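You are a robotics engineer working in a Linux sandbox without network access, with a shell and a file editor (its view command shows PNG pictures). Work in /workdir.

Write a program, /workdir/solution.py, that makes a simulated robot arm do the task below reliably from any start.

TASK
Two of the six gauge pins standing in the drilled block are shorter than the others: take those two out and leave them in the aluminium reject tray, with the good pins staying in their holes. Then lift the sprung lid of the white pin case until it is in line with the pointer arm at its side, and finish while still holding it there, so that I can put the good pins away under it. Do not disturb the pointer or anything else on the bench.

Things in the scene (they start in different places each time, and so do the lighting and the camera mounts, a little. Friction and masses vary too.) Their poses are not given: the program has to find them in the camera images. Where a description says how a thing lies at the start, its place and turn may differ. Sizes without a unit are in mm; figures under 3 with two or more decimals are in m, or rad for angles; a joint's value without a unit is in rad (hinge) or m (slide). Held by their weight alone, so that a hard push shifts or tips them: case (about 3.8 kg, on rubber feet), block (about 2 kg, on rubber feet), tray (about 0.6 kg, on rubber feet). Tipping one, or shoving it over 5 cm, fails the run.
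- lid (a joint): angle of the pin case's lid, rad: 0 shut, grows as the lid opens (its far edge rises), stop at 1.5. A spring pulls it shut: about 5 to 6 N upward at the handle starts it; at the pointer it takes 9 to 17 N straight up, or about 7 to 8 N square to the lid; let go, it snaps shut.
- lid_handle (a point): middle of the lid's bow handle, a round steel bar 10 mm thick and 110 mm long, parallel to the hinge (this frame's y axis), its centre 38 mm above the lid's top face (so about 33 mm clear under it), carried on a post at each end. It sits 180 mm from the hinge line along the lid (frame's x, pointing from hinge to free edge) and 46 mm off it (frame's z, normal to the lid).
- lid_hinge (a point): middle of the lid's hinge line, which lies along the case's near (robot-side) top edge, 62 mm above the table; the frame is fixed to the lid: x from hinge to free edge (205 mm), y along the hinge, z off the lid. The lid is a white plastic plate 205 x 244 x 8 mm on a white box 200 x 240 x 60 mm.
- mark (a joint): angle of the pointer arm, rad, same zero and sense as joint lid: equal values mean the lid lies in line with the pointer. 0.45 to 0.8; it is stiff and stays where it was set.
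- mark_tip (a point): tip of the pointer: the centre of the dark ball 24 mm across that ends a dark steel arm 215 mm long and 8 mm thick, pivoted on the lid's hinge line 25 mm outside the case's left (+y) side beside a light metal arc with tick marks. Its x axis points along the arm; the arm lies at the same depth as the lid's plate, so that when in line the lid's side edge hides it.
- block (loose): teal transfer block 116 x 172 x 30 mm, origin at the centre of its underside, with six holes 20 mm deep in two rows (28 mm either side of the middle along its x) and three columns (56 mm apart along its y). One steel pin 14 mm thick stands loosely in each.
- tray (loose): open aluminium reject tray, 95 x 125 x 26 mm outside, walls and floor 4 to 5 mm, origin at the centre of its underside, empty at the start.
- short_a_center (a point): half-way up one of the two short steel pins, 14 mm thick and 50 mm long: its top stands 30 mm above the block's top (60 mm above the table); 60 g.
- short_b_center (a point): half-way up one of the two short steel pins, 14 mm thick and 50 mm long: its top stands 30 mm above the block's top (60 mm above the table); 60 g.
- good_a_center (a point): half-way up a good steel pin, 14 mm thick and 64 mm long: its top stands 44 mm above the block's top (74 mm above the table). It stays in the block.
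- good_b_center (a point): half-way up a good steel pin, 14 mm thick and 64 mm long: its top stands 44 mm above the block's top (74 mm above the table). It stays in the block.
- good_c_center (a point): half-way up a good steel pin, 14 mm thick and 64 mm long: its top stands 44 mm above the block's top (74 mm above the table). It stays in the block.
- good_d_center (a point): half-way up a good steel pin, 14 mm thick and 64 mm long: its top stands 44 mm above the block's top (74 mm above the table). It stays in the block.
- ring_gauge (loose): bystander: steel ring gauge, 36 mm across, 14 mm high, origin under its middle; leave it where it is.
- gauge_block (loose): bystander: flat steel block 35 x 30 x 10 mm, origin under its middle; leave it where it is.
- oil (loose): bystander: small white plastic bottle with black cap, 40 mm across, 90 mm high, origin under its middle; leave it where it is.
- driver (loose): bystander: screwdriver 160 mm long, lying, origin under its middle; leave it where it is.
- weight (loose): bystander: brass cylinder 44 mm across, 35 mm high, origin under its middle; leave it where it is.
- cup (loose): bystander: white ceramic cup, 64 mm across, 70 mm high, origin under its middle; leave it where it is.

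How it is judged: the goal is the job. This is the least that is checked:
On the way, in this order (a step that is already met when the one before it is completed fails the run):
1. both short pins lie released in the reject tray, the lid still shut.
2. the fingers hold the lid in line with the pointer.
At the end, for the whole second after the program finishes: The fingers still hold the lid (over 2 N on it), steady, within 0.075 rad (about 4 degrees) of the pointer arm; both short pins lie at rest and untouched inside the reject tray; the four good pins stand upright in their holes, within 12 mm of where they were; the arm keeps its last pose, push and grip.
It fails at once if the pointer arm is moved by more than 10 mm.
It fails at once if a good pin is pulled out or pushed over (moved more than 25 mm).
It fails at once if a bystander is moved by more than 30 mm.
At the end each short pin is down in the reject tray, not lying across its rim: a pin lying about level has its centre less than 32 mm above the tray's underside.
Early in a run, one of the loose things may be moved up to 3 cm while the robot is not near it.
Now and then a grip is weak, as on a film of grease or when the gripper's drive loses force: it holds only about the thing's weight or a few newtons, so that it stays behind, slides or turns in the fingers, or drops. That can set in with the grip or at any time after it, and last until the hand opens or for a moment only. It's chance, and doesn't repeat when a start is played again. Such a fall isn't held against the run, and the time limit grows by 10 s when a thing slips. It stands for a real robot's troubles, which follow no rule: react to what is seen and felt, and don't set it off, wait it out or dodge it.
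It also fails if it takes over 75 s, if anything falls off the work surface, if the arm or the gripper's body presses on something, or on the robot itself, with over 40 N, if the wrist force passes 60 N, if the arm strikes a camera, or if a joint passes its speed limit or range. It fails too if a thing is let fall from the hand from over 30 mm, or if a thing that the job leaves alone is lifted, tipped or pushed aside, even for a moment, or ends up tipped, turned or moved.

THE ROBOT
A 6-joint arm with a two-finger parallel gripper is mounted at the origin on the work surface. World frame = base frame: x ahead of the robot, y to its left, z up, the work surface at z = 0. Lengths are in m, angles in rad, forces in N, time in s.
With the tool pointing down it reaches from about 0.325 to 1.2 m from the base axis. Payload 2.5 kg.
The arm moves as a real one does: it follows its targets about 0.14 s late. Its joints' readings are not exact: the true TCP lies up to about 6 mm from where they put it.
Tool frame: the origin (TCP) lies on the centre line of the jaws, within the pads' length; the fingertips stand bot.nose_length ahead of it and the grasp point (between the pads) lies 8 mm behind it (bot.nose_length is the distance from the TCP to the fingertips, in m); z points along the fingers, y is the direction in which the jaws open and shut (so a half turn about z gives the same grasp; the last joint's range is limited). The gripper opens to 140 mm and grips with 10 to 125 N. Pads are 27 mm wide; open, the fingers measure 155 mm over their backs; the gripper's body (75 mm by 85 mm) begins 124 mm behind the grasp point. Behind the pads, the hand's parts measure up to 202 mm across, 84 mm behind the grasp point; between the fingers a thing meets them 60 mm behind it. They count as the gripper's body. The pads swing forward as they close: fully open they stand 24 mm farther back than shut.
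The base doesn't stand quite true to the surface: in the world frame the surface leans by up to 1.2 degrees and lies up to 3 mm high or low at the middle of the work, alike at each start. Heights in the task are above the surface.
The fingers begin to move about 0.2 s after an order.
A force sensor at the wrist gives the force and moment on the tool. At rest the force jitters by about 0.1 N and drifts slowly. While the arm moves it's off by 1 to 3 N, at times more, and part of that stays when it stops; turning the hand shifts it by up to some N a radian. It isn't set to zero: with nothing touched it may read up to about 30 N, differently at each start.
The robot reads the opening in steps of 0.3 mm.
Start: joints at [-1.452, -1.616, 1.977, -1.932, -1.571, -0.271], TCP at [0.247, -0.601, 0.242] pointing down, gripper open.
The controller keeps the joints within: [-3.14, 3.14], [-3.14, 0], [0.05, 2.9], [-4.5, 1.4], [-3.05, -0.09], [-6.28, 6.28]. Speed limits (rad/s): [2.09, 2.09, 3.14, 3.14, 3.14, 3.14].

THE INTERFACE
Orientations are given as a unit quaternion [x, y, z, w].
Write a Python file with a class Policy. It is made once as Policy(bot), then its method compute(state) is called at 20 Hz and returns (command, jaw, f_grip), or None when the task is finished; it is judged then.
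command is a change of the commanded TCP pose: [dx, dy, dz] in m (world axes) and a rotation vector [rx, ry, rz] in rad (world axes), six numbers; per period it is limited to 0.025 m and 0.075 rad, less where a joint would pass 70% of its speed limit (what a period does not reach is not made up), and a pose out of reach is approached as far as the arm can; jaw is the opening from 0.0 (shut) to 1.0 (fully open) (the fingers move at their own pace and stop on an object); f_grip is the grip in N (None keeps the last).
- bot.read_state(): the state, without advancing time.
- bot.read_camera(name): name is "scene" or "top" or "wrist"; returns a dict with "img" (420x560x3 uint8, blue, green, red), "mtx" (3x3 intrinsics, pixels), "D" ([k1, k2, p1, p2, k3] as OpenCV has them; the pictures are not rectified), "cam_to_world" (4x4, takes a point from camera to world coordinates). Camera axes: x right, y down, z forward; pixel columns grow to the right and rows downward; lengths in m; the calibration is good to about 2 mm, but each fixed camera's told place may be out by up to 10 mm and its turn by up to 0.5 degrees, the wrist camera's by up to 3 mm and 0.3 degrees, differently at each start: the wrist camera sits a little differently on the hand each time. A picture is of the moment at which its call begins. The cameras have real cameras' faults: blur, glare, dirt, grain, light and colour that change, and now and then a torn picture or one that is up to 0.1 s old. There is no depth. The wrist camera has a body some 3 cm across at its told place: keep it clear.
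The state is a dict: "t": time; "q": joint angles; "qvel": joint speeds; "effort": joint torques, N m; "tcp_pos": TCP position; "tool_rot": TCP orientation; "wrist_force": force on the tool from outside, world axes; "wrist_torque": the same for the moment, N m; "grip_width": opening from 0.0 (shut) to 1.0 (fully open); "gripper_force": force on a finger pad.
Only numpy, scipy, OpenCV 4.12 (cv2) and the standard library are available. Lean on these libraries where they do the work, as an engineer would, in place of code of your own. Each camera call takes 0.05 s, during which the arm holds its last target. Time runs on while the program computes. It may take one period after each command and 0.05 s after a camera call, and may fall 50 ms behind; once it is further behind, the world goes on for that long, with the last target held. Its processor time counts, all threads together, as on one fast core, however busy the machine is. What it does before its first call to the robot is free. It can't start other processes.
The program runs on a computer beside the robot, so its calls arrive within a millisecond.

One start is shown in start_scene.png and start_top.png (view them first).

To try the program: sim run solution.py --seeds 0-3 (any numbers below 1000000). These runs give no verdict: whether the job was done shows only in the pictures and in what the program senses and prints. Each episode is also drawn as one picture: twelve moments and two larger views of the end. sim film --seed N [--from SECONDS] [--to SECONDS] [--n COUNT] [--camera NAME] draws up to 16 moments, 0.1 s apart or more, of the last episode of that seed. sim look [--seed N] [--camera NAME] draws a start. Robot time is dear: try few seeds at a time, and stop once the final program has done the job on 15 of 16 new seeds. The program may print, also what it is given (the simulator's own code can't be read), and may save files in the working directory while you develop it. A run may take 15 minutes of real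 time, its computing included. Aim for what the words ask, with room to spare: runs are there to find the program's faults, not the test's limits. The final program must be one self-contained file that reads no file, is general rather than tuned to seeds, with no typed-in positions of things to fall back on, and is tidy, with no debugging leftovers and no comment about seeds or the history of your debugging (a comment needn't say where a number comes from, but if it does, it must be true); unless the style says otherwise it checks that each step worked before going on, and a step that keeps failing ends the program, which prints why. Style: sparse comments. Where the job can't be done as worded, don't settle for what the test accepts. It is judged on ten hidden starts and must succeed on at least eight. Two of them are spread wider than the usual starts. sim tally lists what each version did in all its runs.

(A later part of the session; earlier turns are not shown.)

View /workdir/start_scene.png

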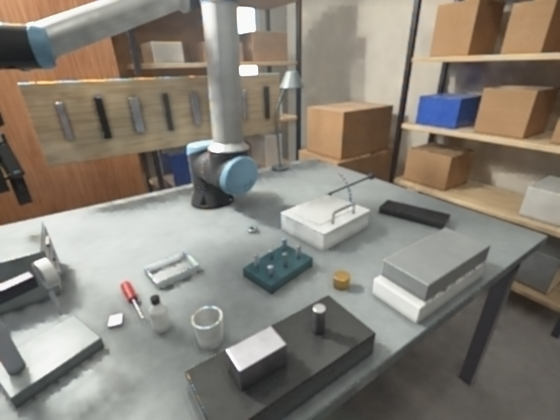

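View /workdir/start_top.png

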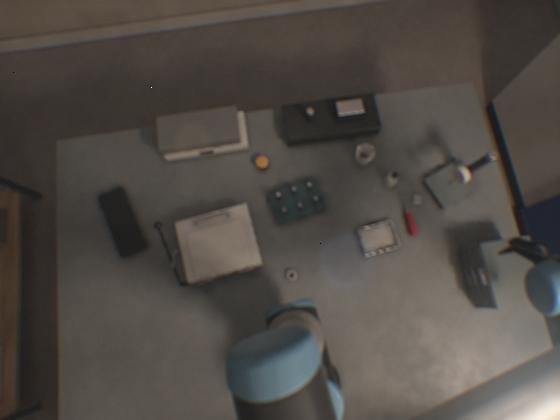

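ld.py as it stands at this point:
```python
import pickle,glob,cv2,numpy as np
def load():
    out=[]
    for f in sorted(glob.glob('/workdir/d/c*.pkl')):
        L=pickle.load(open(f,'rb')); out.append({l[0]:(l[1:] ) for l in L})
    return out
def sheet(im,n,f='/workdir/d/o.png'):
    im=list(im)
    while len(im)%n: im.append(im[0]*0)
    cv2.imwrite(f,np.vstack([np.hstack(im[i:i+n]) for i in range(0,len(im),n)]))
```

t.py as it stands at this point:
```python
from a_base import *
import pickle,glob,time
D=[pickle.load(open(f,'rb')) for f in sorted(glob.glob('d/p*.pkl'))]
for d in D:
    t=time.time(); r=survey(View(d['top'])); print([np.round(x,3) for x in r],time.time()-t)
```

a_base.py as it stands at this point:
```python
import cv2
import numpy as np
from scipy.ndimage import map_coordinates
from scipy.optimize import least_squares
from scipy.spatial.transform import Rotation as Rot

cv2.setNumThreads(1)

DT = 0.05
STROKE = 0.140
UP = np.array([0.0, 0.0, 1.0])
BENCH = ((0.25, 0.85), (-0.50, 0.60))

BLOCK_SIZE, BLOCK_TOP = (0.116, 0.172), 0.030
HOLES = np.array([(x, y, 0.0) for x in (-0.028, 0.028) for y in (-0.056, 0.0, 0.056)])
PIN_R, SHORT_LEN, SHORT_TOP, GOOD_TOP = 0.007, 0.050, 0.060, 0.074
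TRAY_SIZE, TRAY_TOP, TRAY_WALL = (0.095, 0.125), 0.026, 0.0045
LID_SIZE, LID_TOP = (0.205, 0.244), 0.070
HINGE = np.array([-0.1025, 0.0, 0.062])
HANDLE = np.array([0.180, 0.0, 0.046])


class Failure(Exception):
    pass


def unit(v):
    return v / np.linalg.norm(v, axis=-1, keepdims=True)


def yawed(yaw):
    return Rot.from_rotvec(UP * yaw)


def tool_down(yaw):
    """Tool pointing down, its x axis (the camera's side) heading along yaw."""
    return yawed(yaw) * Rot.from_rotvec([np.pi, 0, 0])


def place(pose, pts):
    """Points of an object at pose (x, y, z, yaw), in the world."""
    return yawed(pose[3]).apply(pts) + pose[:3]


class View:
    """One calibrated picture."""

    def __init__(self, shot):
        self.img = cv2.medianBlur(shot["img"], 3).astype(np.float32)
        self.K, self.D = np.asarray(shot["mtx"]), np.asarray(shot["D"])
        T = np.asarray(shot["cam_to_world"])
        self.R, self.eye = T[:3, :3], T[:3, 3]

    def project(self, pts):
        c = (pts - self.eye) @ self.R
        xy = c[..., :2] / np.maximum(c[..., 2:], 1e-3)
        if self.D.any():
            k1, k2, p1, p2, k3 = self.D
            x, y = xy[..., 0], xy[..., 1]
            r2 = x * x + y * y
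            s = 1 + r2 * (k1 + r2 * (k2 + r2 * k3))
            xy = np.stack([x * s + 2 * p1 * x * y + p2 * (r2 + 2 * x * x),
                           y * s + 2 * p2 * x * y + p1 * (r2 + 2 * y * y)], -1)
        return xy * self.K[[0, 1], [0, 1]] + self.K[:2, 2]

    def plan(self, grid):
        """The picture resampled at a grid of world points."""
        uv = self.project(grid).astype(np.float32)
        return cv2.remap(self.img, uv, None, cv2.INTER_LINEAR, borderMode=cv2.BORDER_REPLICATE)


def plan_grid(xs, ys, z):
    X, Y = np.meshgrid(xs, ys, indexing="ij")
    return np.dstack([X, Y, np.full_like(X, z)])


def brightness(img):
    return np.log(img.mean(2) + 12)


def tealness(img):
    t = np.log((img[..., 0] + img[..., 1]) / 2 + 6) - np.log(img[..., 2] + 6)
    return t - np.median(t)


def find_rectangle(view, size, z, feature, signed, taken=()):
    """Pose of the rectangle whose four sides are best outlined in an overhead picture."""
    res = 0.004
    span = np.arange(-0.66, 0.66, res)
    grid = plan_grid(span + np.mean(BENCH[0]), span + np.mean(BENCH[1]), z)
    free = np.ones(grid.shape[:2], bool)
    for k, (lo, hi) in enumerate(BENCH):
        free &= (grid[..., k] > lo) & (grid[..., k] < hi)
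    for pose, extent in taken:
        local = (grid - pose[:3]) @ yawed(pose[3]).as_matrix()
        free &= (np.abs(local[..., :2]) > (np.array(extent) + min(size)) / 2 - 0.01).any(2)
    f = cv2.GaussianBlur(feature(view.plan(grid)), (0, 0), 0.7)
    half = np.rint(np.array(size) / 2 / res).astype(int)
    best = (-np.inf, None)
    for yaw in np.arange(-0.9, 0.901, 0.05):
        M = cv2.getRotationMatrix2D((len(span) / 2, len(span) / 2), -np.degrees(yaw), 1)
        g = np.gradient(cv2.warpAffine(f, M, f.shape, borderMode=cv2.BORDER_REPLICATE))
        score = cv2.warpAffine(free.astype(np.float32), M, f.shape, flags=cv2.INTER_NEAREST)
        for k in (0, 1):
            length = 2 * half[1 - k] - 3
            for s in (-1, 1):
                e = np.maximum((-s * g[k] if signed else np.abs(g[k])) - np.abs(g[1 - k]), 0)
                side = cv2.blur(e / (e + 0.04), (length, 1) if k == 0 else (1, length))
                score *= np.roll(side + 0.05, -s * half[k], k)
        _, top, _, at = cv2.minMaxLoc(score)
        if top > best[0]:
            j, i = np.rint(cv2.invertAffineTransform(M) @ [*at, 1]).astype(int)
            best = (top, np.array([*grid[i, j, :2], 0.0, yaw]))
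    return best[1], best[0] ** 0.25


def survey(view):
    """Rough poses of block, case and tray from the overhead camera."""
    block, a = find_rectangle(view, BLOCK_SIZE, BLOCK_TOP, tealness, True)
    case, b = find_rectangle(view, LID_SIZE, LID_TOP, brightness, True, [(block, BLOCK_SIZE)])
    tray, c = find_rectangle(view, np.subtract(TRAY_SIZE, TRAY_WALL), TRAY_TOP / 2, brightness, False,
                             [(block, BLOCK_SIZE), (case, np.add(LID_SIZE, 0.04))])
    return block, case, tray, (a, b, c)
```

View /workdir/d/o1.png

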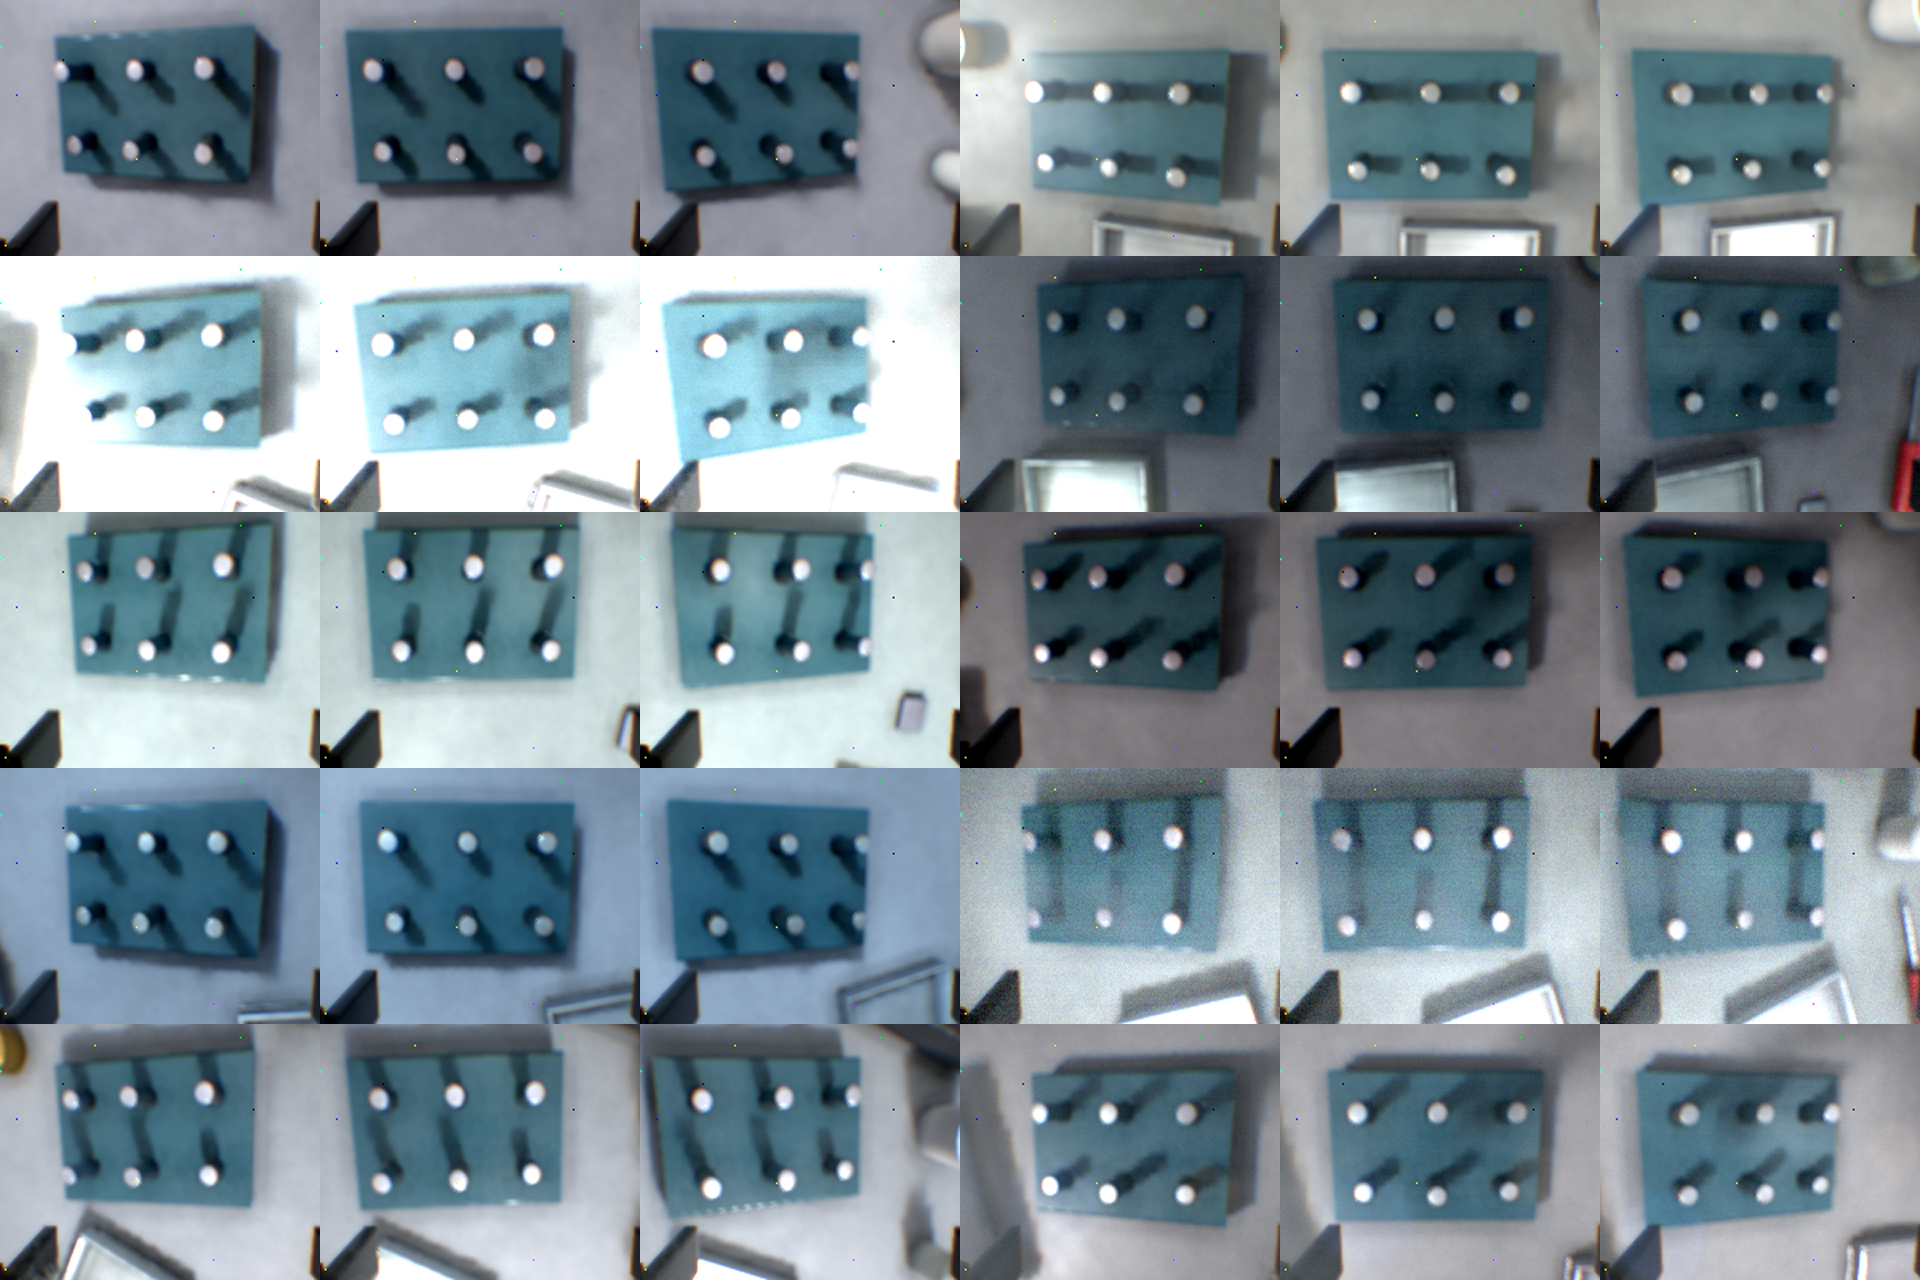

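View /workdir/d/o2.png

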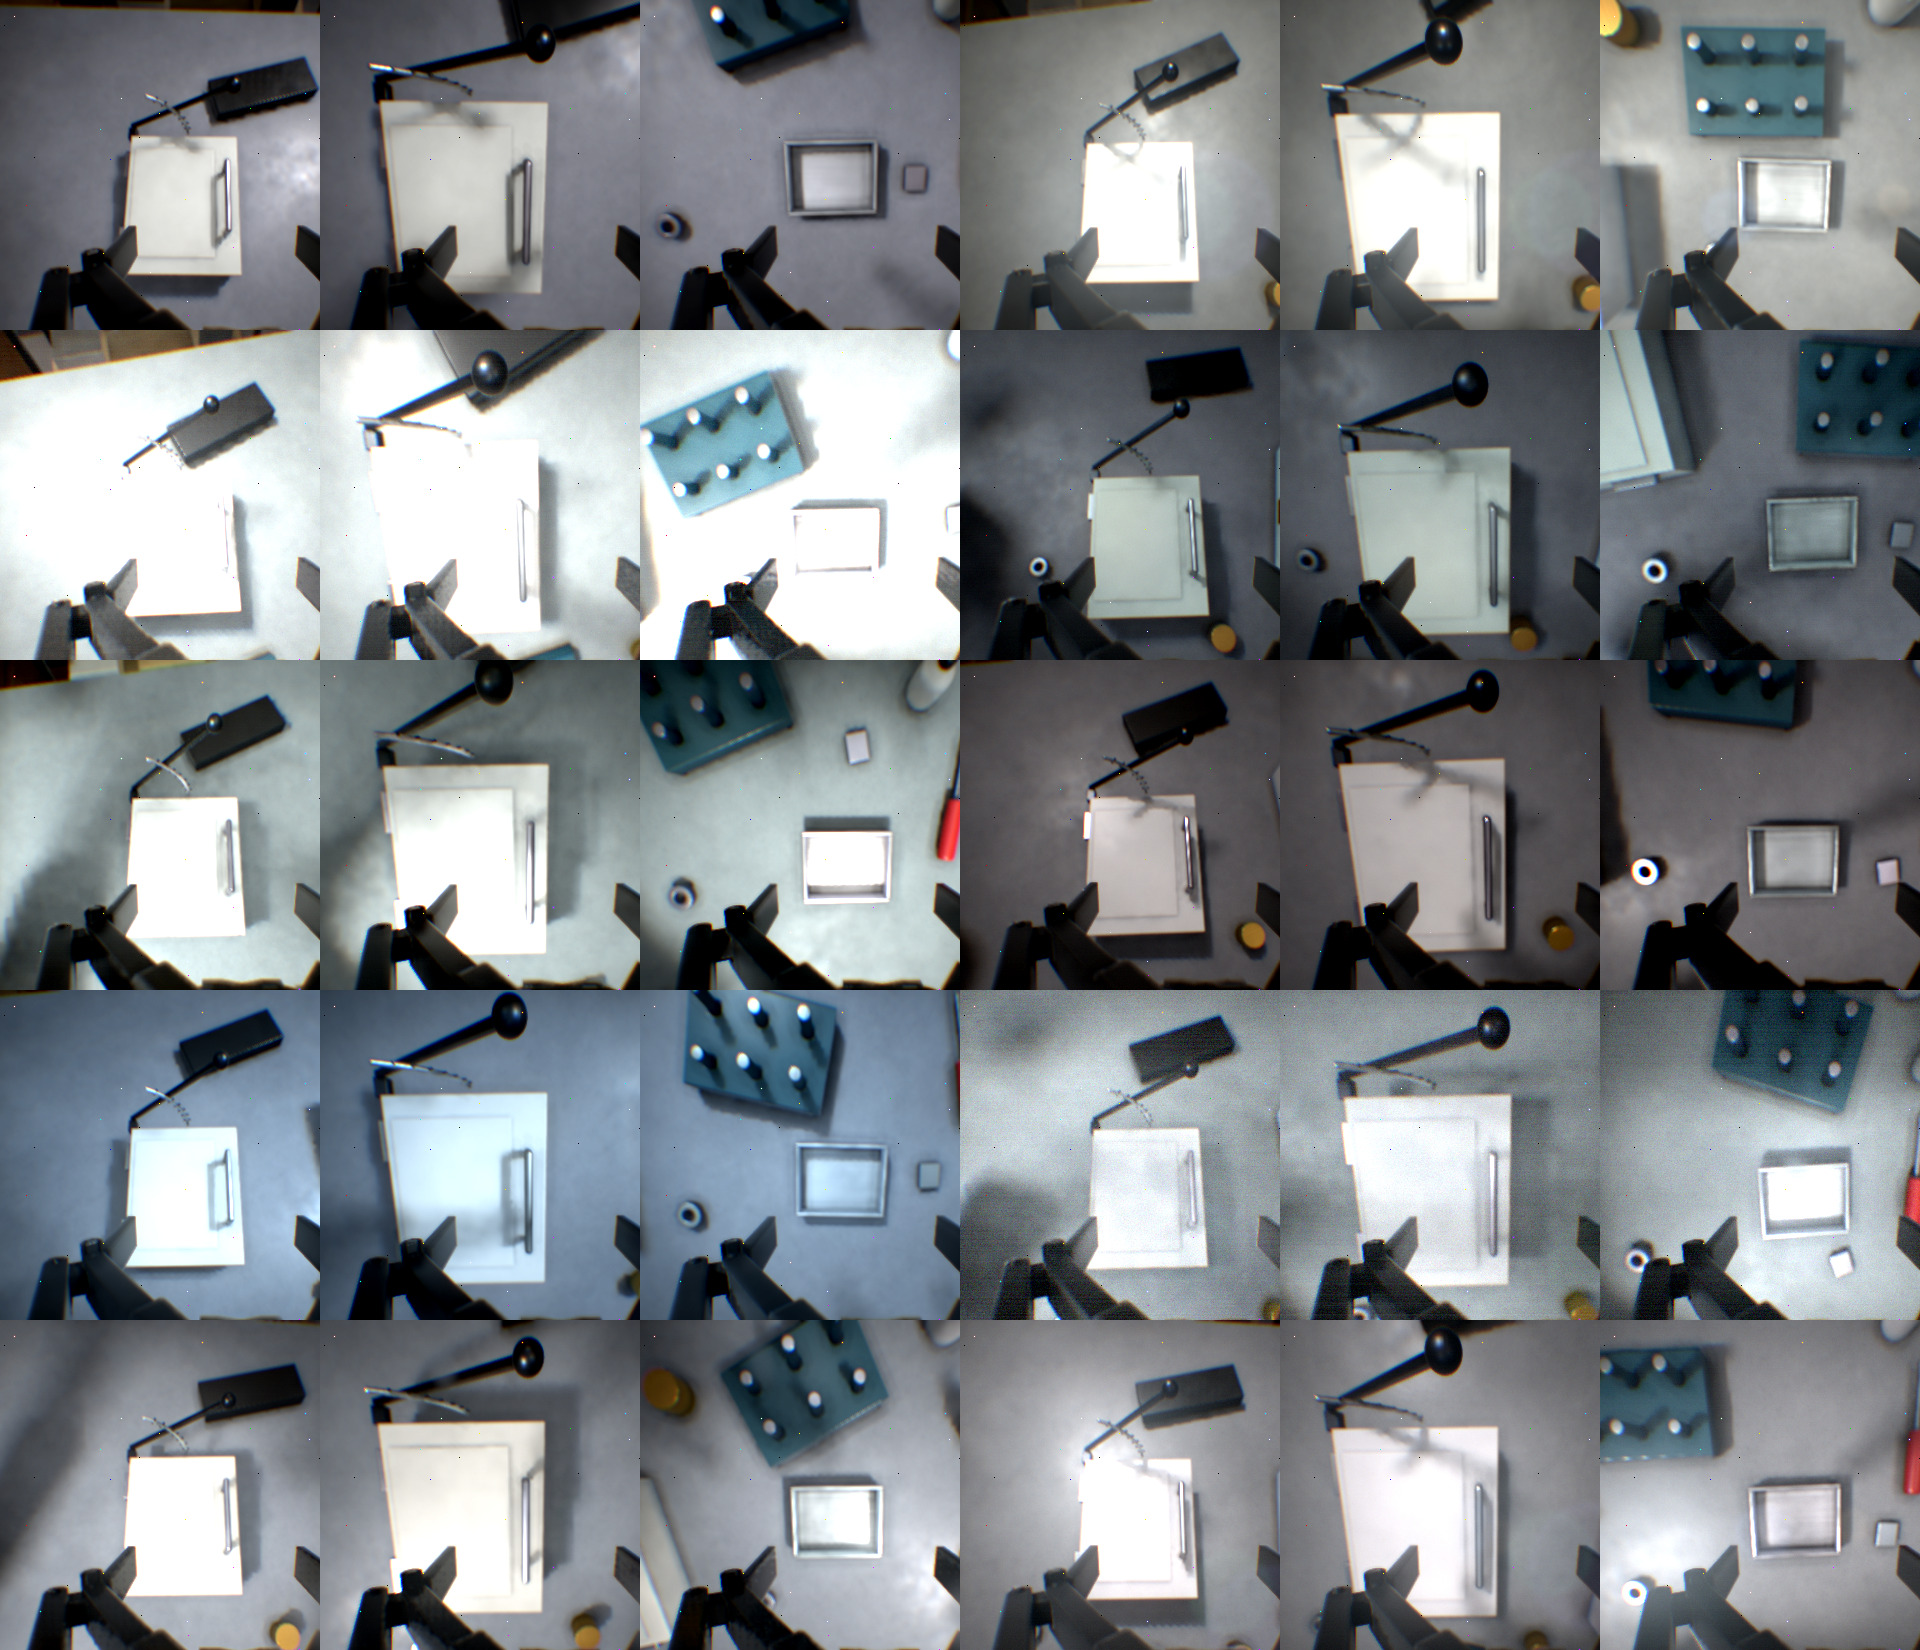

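```bash
cd /workdir; python3 - <<'E'
from ld import *
D=load()
m=np.mean([np.log(d[t][0]['img'].mean(2)+10) for d in D for t in ('tray','b0','b1','b2')],0)
m=cv2.normalize(m,None,0,255,cv2.NORM_MINMAX).astype('uint8')
m=cv2.cvtColor(m,cv2.COLOR_GRAY2BGR)
P=np.array([(70,420),(122,264),(160,255),(212,220),(224,224),(224,264),(212,280),(280,328),(380,328),(402,288),(370,258),(370,220),(384,220),(445,258),(495,264),(560,340),(560,420)])
cv2.polylines(m,[P],True,(0,0,255))
cv2.imwrite('d/o1.png',cv2.resize(m,None,fx=2,fy=2))
s=open('a_base.py').read()
s=s.replace('''HANDLE = np.array([0.180, 0.0, 0.046])
''','''HANDLE = np.array([0.180, 0.0, 0.046])
BAR_R, BAR_LEN = 0.005, 0.110
POINTER_LEN, POINTER_Y, POINTER_Z, POINTER_R, BALL_R = 0.215, 0.145, 0.004, 0.004, 0.012

# What the open hand covers in the wrist picture, pixels.
HAND_OUTLINE = np.array([(70, 420), (122, 264), (160, 255), (212, 220), (224, 224), (224, 264), (212, 280),
                         (280, 328), (380, 328), (402, 288), (370, 258), (370, 220), (384, 220), (445, 258),
                         (495, 264), (560, 340), (560, 420)])
''')
s=s.replace('''    def __init__(self, shot):
        self.img = cv2.medianBlur(shot["img"], 3).astype(np.float32)
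''','''    def __init__(self, shots, hidden=None):
        shot = shots[-1]
        self.img = np.median([cv2.medianBlur(s["img"], 3) for s in shots], 0).astype(np.float32)
        self.grey = cv2.GaussianBlur(brightness(self.img), (0, 0), 0.7)
        self.clear = np.ones(self.grey.shape, np.float32)
        if hidden is not None:
            cv2.fillPoly(self.clear, [hidden], 0)
''')
s=s.replace('''    def plan(self, grid):
        """The picture resampled at a grid of world points."""
        uv = self.project(grid).astype(np.float32)
        return cv2.remap(self.img, uv, None, cv2.INTER_LINEAR, borderMode=cv2.BORDER_REPLICATE)
''','''    def sample(self, layer, pts):
        """An image layer read at a 2-D array of world points."""
        return cv2.remap(layer, self.project(pts).astype(np.float32), None, cv2.INTER_LINEAR)

    def contrast(self, light, dark):
        """How clearly each light point is brighter than its dark partner, -1 to 1; 0 where hidden."""
        d = self.sample(self.grey, light) - self.sample(self.grey, dark)
        return d / (np.abs(d) + 0.12) * self.sample(self.clear, light) * self.sample(self.clear, dark)
''')
s=s.replace("feature(view.plan(grid))","view.sample(feature(view.img), grid)")
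s=s.replace("from scipy.ndimage import map_coordinates\nfrom scipy.optimize import least_squares\n","from scipy.optimize import minimize\n")
s=s.replace('''    """Points of an object at pose (x, y, z, yaw), in the world."""
    return yawed(pose[3]).apply(pts) + pose[:3]
''','''    """Points of an object at pose (x, y, z, yaw), in the world; a stack of poses gives a stack of results."""
    pts = np.asarray(pts)
    return pts @ np.swapaxes(Rot.from_euler("z", pose[..., 3]).as_matrix(), -1, -2) + (
        pose[:3] if pose.ndim == 1 else pose[:, None, :3])
''')
open('a_base.py','w').write(s)
E
cat > b_fit.py <<'E'


def lattice(centre, reach, step):
    """All parameter vectors within reach of centre, step apart."""
    axes = [c + s * np.arange(-round(r / s), round(r / s) + 1) for c, r, s in zip(centre, reach, step)]
    return np.stack(np.meshgrid(*axes, indexing="ij"), -1).reshape(-1, len(axes))


def best_of(score, candidates):
    values = np.concatenate([score(c) for c in np.array_split(candidates, len(candidates) // 4000 + 1)])
    return candidates[values.argmax()]


def polish(score, start, step):
    """Local maximum of score near start, and its value."""
    simplex = np.vstack([np.zeros(len(start)), np.eye(len(start))])
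    fit = minimize(lambda u: -score((start + u * step)[None])[0], simplex[0], method="Nelder-Mead",
                   options=dict(initial_simplex=simplex, xatol=0.05, fatol=1e-3, maxfev=160))
    return start + fit.x * step, -fit.fun


def outline(size, z, inset=0.0, count=10):
    """Points along the four sides of a rectangle."""
    hx, hy = np.array(size) / 2
    t = np.linspace(-0.8, 0.8, count)
    return np.array([(s * (hx - inset), v * hy, z) for s in (-1, 1) for v in t]
                    + [(v * hx, s * (hy - inset), z) for s in (-1, 1) for v in t])


def disc_response(view, radius):
    """Per pixel, how well a bright disc of that radius (pixels, across and down) is centred there."""
    red = cv2.GaussianBlur(np.log(view.img[..., 2] + 15), (0, 0), 0.9)
    gy, gx = np.gradient(red)
    norm = (np.hypot(gx, gy) + 0.05) / np.maximum(view.clear, 1e-6)
    y, x = np.mgrid[-13:14, -13:14] / np.array(radius)[::-1, None, None]
    r = np.hypot(x, y) + 1e-9
    ring = np.exp(-0.5 * ((r - 1) / 0.18) ** 2)
    ring /= ring.sum()
    return -cv2.filter2D(gx / norm, -1, ring * x / r) - cv2.filter2D(gy / norm, -1, ring * y / r)


def locate_pins(views, block):
    """Block pose, the six pin tops and how clearly each was seen."""
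    centre = block[:3] + UP * GOOD_TOP
    layers = [disc_response(v, np.diag(v.K)[:2] * PIN_R / np.linalg.norm(centre - v.eye)) for v in views]

    def discs(pts):
        return sum(v.sample(f, pts) for v, f in zip(views, layers)) / len(views)

    res = 0.002
    xs, ys = (block[k] + np.arange(-0.13, 0.13, res) for k in (0, 1))
    peak = np.max([discs(plan_grid(xs, ys, block[2] + z)) for z in np.arange(0.046, 0.089, 0.003)], 0)
    peak = cv2.GaussianBlur(peak, (0, 0), 0.8)

    def pattern(poses):
        cells = (place(poses, HOLES)[..., :2] - [xs[0], ys[0]]) / res
        return cv2.remap(peak, cells[..., ::-1].astype(np.float32), None, cv2.INTER_LINEAR).mean(1)

    pose = best_of(pattern, lattice(block, [0.048, 0.048, 0, 0.3], [0.003, 0.003, 1, 0.04]))
    tops, clarity = [], []
    for hole in place(pose, HOLES):
        def top_score(pts):
            return discs(pts[None])[0]
        rough = best_of(top_score, lattice(hole + UP * 0.067, [0.005, 0.005, 0.021], [0.001, 0.001, 0.0015]))
        top, value = polish(top_score, rough, 0.001)
        tops.append(top)
        clarity.append(value)
    tops = np.array(tops)
    middle = tops.mean(0)
    spin = np.vdot(HOLES[:, :2] @ [1, 1j], (tops - middle)[:, :2] @ [1, 1j])
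    return np.array([*middle[:2], middle[2] - (2 * SHORT_TOP + 4 * GOOD_TOP) / 6, np.angle(spin)]), tops, np.array(clarity)


def locate_tray(views, tray):
    """The tray's rim is a light line with the inner wall's shade on one side and some step on the other."""
    rim, inner, outer = (outline(TRAY_SIZE, TRAY_TOP, d, 6) for d in (TRAY_WALL / 2, TRAY_WALL + 0.002, -0.002))

    def score(poses):
        on, inside, outside = (place(poses, p) for p in (rim, inner, outer))
        return sum((v.contrast(on, inside) + np.abs(v.contrast(on, outside))).mean(1) for v in views) / len(views) / 2

    rough = best_of(score, lattice(tray, [0.042, 0.042, 0, 0.2], [0.003, 0.003, 1, 0.05]))
    pose, value = polish(score, rough, np.array([0.002, 0.002, 0.0, 0.03]))
    return pose, value


def swing(angle):
    """The lid's turn in the case's frame."""
    return Rot.from_euler("y", -np.asarray(angle))


def on_lid(params, pts):
    """World positions of points given in the lid's frame; params rows are (x, y, z, yaw, angle)."""
    local = pts @ np.swapaxes(swing(params[:, 4]).as_matrix(), 1, 2) + HINGE
    return place(params[:, :4], local)


def rod_score(view, axis, radius):
    """How clearly a dark rod runs through each row of points."""
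    side = unit(np.cross(axis[:, -1:] - axis[:, :1], axis - view.eye))
    return sum(view.contrast(axis + s * (radius + 0.002) * side, axis + s * (radius - 0.002) * side).mean(1)
               for s in (-1, 1)) / 2


def lid_score(views, params):
    shift = [LID_SIZE[0] / 2, 0, 0]
    inner, outer = (on_lid(params, outline(LID_SIZE, LID_TOP - HINGE[2], d) + shift) for d in (0.002, -0.002))
    bar = on_lid(params, HANDLE + np.outer(np.linspace(-0.4, 0.4, 6), [0, BAR_LEN, 0]))
    return sum(0.75 * v.contrast(inner, outer).mean(1) + 0.25 * rod_score(v, bar, BAR_R) for v in views) / len(views)


def pointer_score(views, params):
    arm = on_lid(params, np.array([(x, POINTER_Y, POINTER_Z) for x in np.linspace(0.03, 0.19, 16)]))
    ball = on_lid(params, np.array([(POINTER_LEN, POINTER_Y, POINTER_Z)]))
    t = np.linspace(0, 2 * np.pi, 20, endpoint=False)[:, None]
    total = 0
    for v in views:
        a = unit(np.cross(ball - v.eye, v.R[:, 1]))
        ring = a * np.cos(t) + np.cross(unit(ball - v.eye), a) * np.sin(t)
        total += v.contrast(ball + (BALL_R + 0.002) * ring, ball + (BALL_R - 0.002) * ring).mean(1)
        total += rod_score(v, arm, POINTER_R)
    return total / len(views) / 2


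def locate_case(views, case):
    """Pose of the shut case, and how clearly it was seen."""
    def score(poses):
        return lid_score(views, np.c_[poses, np.zeros(len(poses))])

    rough = best_of(score, lattice(case, [0.036, 0.036, 0, 0.09], [0.004, 0.004, 1, 0.03]))
    rough = best_of(score, lattice(rough, [0.004, 0.004, 0.009, 0.015], [0.002, 0.002, 0.003, 0.015]))
    return polish(score, rough, np.array([0.001, 0.001, 0.002, 0.007]))


def read_angle(score, views, case, lo, hi):
    """The hinge angle that fits best, allowing the case a little play sideways."""
    start = np.r_[case, (lo + hi) / 2]
    rough = best_of(lambda p: score(views, p),
                    lattice(start, [0.002, 0.002, 0, 0, (hi - lo) / 2], [0.002, 0.002, 1, 1, 0.008]))
    fit, value = polish(lambda p: score(views, p), rough, np.array([0, 0, 0, 0, 0.005]))
    return fit[4], value
E
cat > t.py <<'E'
exec(open('a_base.py').read()+open('b_fit.py').read())
from ld import *
import time
np.set_printoptions(precision=4,suppress=True,linewidth=200)
D=load(); ims=[]
def V(d,t): return View([d[t][0],d[t+'_'][0]],HAND_OUTLINE if t not in('top','scene') else None)
def draw(v,pts):
    im=v.img.astype('uint8').copy()
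    for p in v.project(pts): cv2.circle(im,tuple(np.rint(p).astype(int).tolist()),1,(0,0,255),-1)
    return im[0:330,80:400]
for d in D:
    block,case,tray,q=survey(V(d,'top'))
    t=time.time()
    b,tops,cl=locate_pins([V(d,k) for k in('b0','b1','b2')],block); t1=time.time()
    print('block',b,(b-block),((tops[:,2]-b[2])*1e3).round(1),cl.round(2),(np.linalg.norm((tops-place(b,HOLES))[:,:2],axis=1)*1e3).round(1))
    tray[2]=b[2]; tr,s=locate_tray([V(d,'tray')],tray); t2=time.time()
    print(' tray',tr-tray,round(s,2))
    vs=[V(d,k) for k in('c0','c1','c2','c3')]
    c,s=locate_case(vs,case); t3=time.time()
    a,sa=read_angle(pointer_score,vs,c,.3,.95); t4=time.time()
    print(' case',c-case,round(s,2),'ang',round(a,3),round(sa,2),np.array([read_angle(pointer_score,[v],c,.3,.95)[0]-a for v in vs]).round(3),np.diff([t,t1,t2,t3,t4]).round(2))
    P=np.vstack([place(c,outline(LID_SIZE,LID_TOP)),place(c,HINGE+HANDLE+np.outer([-.5,0,.5],[0,.11,0])),on_lid(np.r_[c,a][None],np.array([(x,POINTER_Y,POINTER_Z) for x in (0,.05,.1,.15,.215)]))[0]])
    ims+=[draw(vs[0],P),draw(vs[3],P),draw(V(d,'tray'),np.vstack([tops,place(tr,outline(TRAY_SIZE,TRAY_TOP,.002,4))]))]
sheet(ims,6)
E
python3 t.py
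```

View /workdir/d/o.png

View /workdir/d/o1.png

```text
block [ 0.6301 -0.1325 -0.0075  0.3139] [-0.0039  0.0135 -0.0075  0.0139] [70.4 74.8 60.9 72.2 61.  76.7] [0.72 0.78 0.72 0.73 0.79 0.72] [0.9 0.4 0.6 0.4 0.5 0.4]
 tray [0.0375 0.0245 0.     0.0237] 0.66
 case [-0.0059  0.0051  0.0013  0.002 ] 0.57 ang 0.526 0.78 [ 0.002 -0.019 -0.072 -0.035] [0.22 0.12 0.29 0.11]
block [ 0.6118 -0.0979 -0.005  -0.104 ] [-0.0142  0.0041 -0.005  -0.004 ] [71.9 60.8 61.4 71.3 73.6 77. ] [0.7  0.71 0.68 0.71 0.74 0.7 ] [0.1 0.4 0.2 0.1 0.4 0.1]
 tray [0.0101 0.0331 0.     0.0136] 0.56
 case [-0.0127 -0.0047 -0.0003  0.0104] 0.59 ang 0.753 0.71 [ 0.005 -0.006 -0.031 -0.024] [0.22 0.12 0.32 0.14]
block [ 0.5487 -0.0006 -0.0034  0.1557] [-0.0093  0.0014 -0.0034  0.0557] [72.4 60.6 61.4 71.8 73.7 76. ] [0.63 0.67 0.5  0.66 0.73 0.55] [0.2 0.2 0.3 0.2 0.3 0.3]
 tray [0.0008 0.0084 0.     0.0298] 0.38
 case [-0.013  -0.0088 -0.0024  0.0377] 0.2 ang 0.721 0.7 [ 0.003 -0.008 -0.039 -0.01 ] [0.21 0.11 0.31 0.12]
block [ 0.5548 -0.2255 -0.0097 -0.0409] [ 0.0048 -0.0075 -0.0097  0.0091] [71.7 73.2 62.5 71.1 75.7 61.8] [0.71 0.76 0.75 0.72 0.79 0.77] [0.5 0.5 0.4 0.8 0.1 0.2]
 tray [ 0.0035 -0.0048  0.      0.0344] 0.63
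 case [ 0.005  -0.0134 -0.0026  0.0233] 0.58 ang 0.728 0.81 [-0.009  0.007 -0.014 -0.025] [0.2  0.11 0.28 0.11]
block [ 0.5908 -0.0744 -0.0065  0.3659] [ 0.0088  0.0036 -0.0065  0.0159] [72.4 74.8 61.1 71.7 74.8 61.3] [0.65 0.77 0.72 0.67 0.77 0.74] [0.2 0.3 0.4 0.5 0.3 0.2]
 tray [-0.0018  0.0026  0.      0.0048] 0.44
 case [-0.0011  0.0024 -0.0011  0.0163] 0.5 ang 0.792 0.66 [-0.008 -0.02  -0.074 -0.033] [0.21 0.11 0.29 0.12]
block [ 0.6474 -0.1326 -0.0061 -0.1878] [ 0.0054  0.0054 -0.0061  0.0122] [72.3 74.6 61.6 71.8 75.5 60.2] [0.74 0.78 0.74 0.74 0.82 0.76] [0.3 0.1 0.2 0.1 0.4 0.1]
 tray [0.0084 0.0214 0.     0.0047] 0.59
 case [-0.0029  0.0066 -0.0024  0.044 ] 0.65 ang 0.591 0.76 [-0.011  0.008 -0.057 -0.024] [0.21 0.1  0.29 0.14]
block [ 0.545  -0.1325 -0.0073 -0.2544] [-0.001   0.0055 -0.0073 -0.0044] [72.9 74.5 61.  70.4 61.  76.3] [0.66 0.78 0.72 0.7  0.78 0.72] [0.1 0.2 0.3 0.2 0.1 0.2]
 tray [ 0.0218  0.0107  0.     -0.0235] 0.63
 case [-0.0027  0.0036 -0.0021  0.0163] 0.58 ang 0.715 0.72 [-0.025 -0.024 -0.099 -0.047] [0.3  0.16 0.44 0.19]
block [ 0.6506 -0.206  -0.009  -0.1816] [-0.0034  0.004  -0.009   0.0184] [73.9 59.2 75.9 72.1 59.2 75.6] [0.64 0.61 0.61 0.69 0.75 0.65] [0.8 1.  0.7 0.8 0.5 0.5]
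 tray [-0.0122  0.0053  0.      0.0106] 0.53
 case [0.002  0.0006 0.0007 0.0204] 0.41 ang 0.601 0.71 [ 0.     0.    -0.047 -0.02 ] [0.29 0.16 0.43 0.17]
block [ 0.6803 -0.1067 -0.0065  0.3818] [-0.0057  0.0113 -0.0065  0.0318] [58.3 75.  75.4 71.5 74.8 61. ] [0.75 0.77 0.65 0.72 0.79 0.77] [0.4 0.3 0.3 0.4 0.3 0.7]
 tray [0.0067 0.0153 0.     0.0082] 0.62
 case [-0.0034  0.0041  0.0005  0.0155] 0.52 ang 0.581 0.77 [-0.015 -0.011 -0.108 -0.044] [0.32 0.17 0.42 0.25]
block [ 0.5775 -0.0542 -0.0049 -0.149 ] [-0.0125 -0.0002 -0.0049  0.001 ] [57.3 75.4 60.3 73.2 74.5 75.3] [0.71 0.75 0.71 0.69 0.76 0.72] [0.2 0.2 0.8 0.3 0.1 0.1]
 tray [0.0183 0.0237 0.     0.0389] 0.59
 case [-0.0141 -0.0023  0.0001  0.0172] 0.51 ang 0.746 0.72 [-0.009 -0.021 -0.076 -0.036] [0.3  0.16 0.44 0.24]
```

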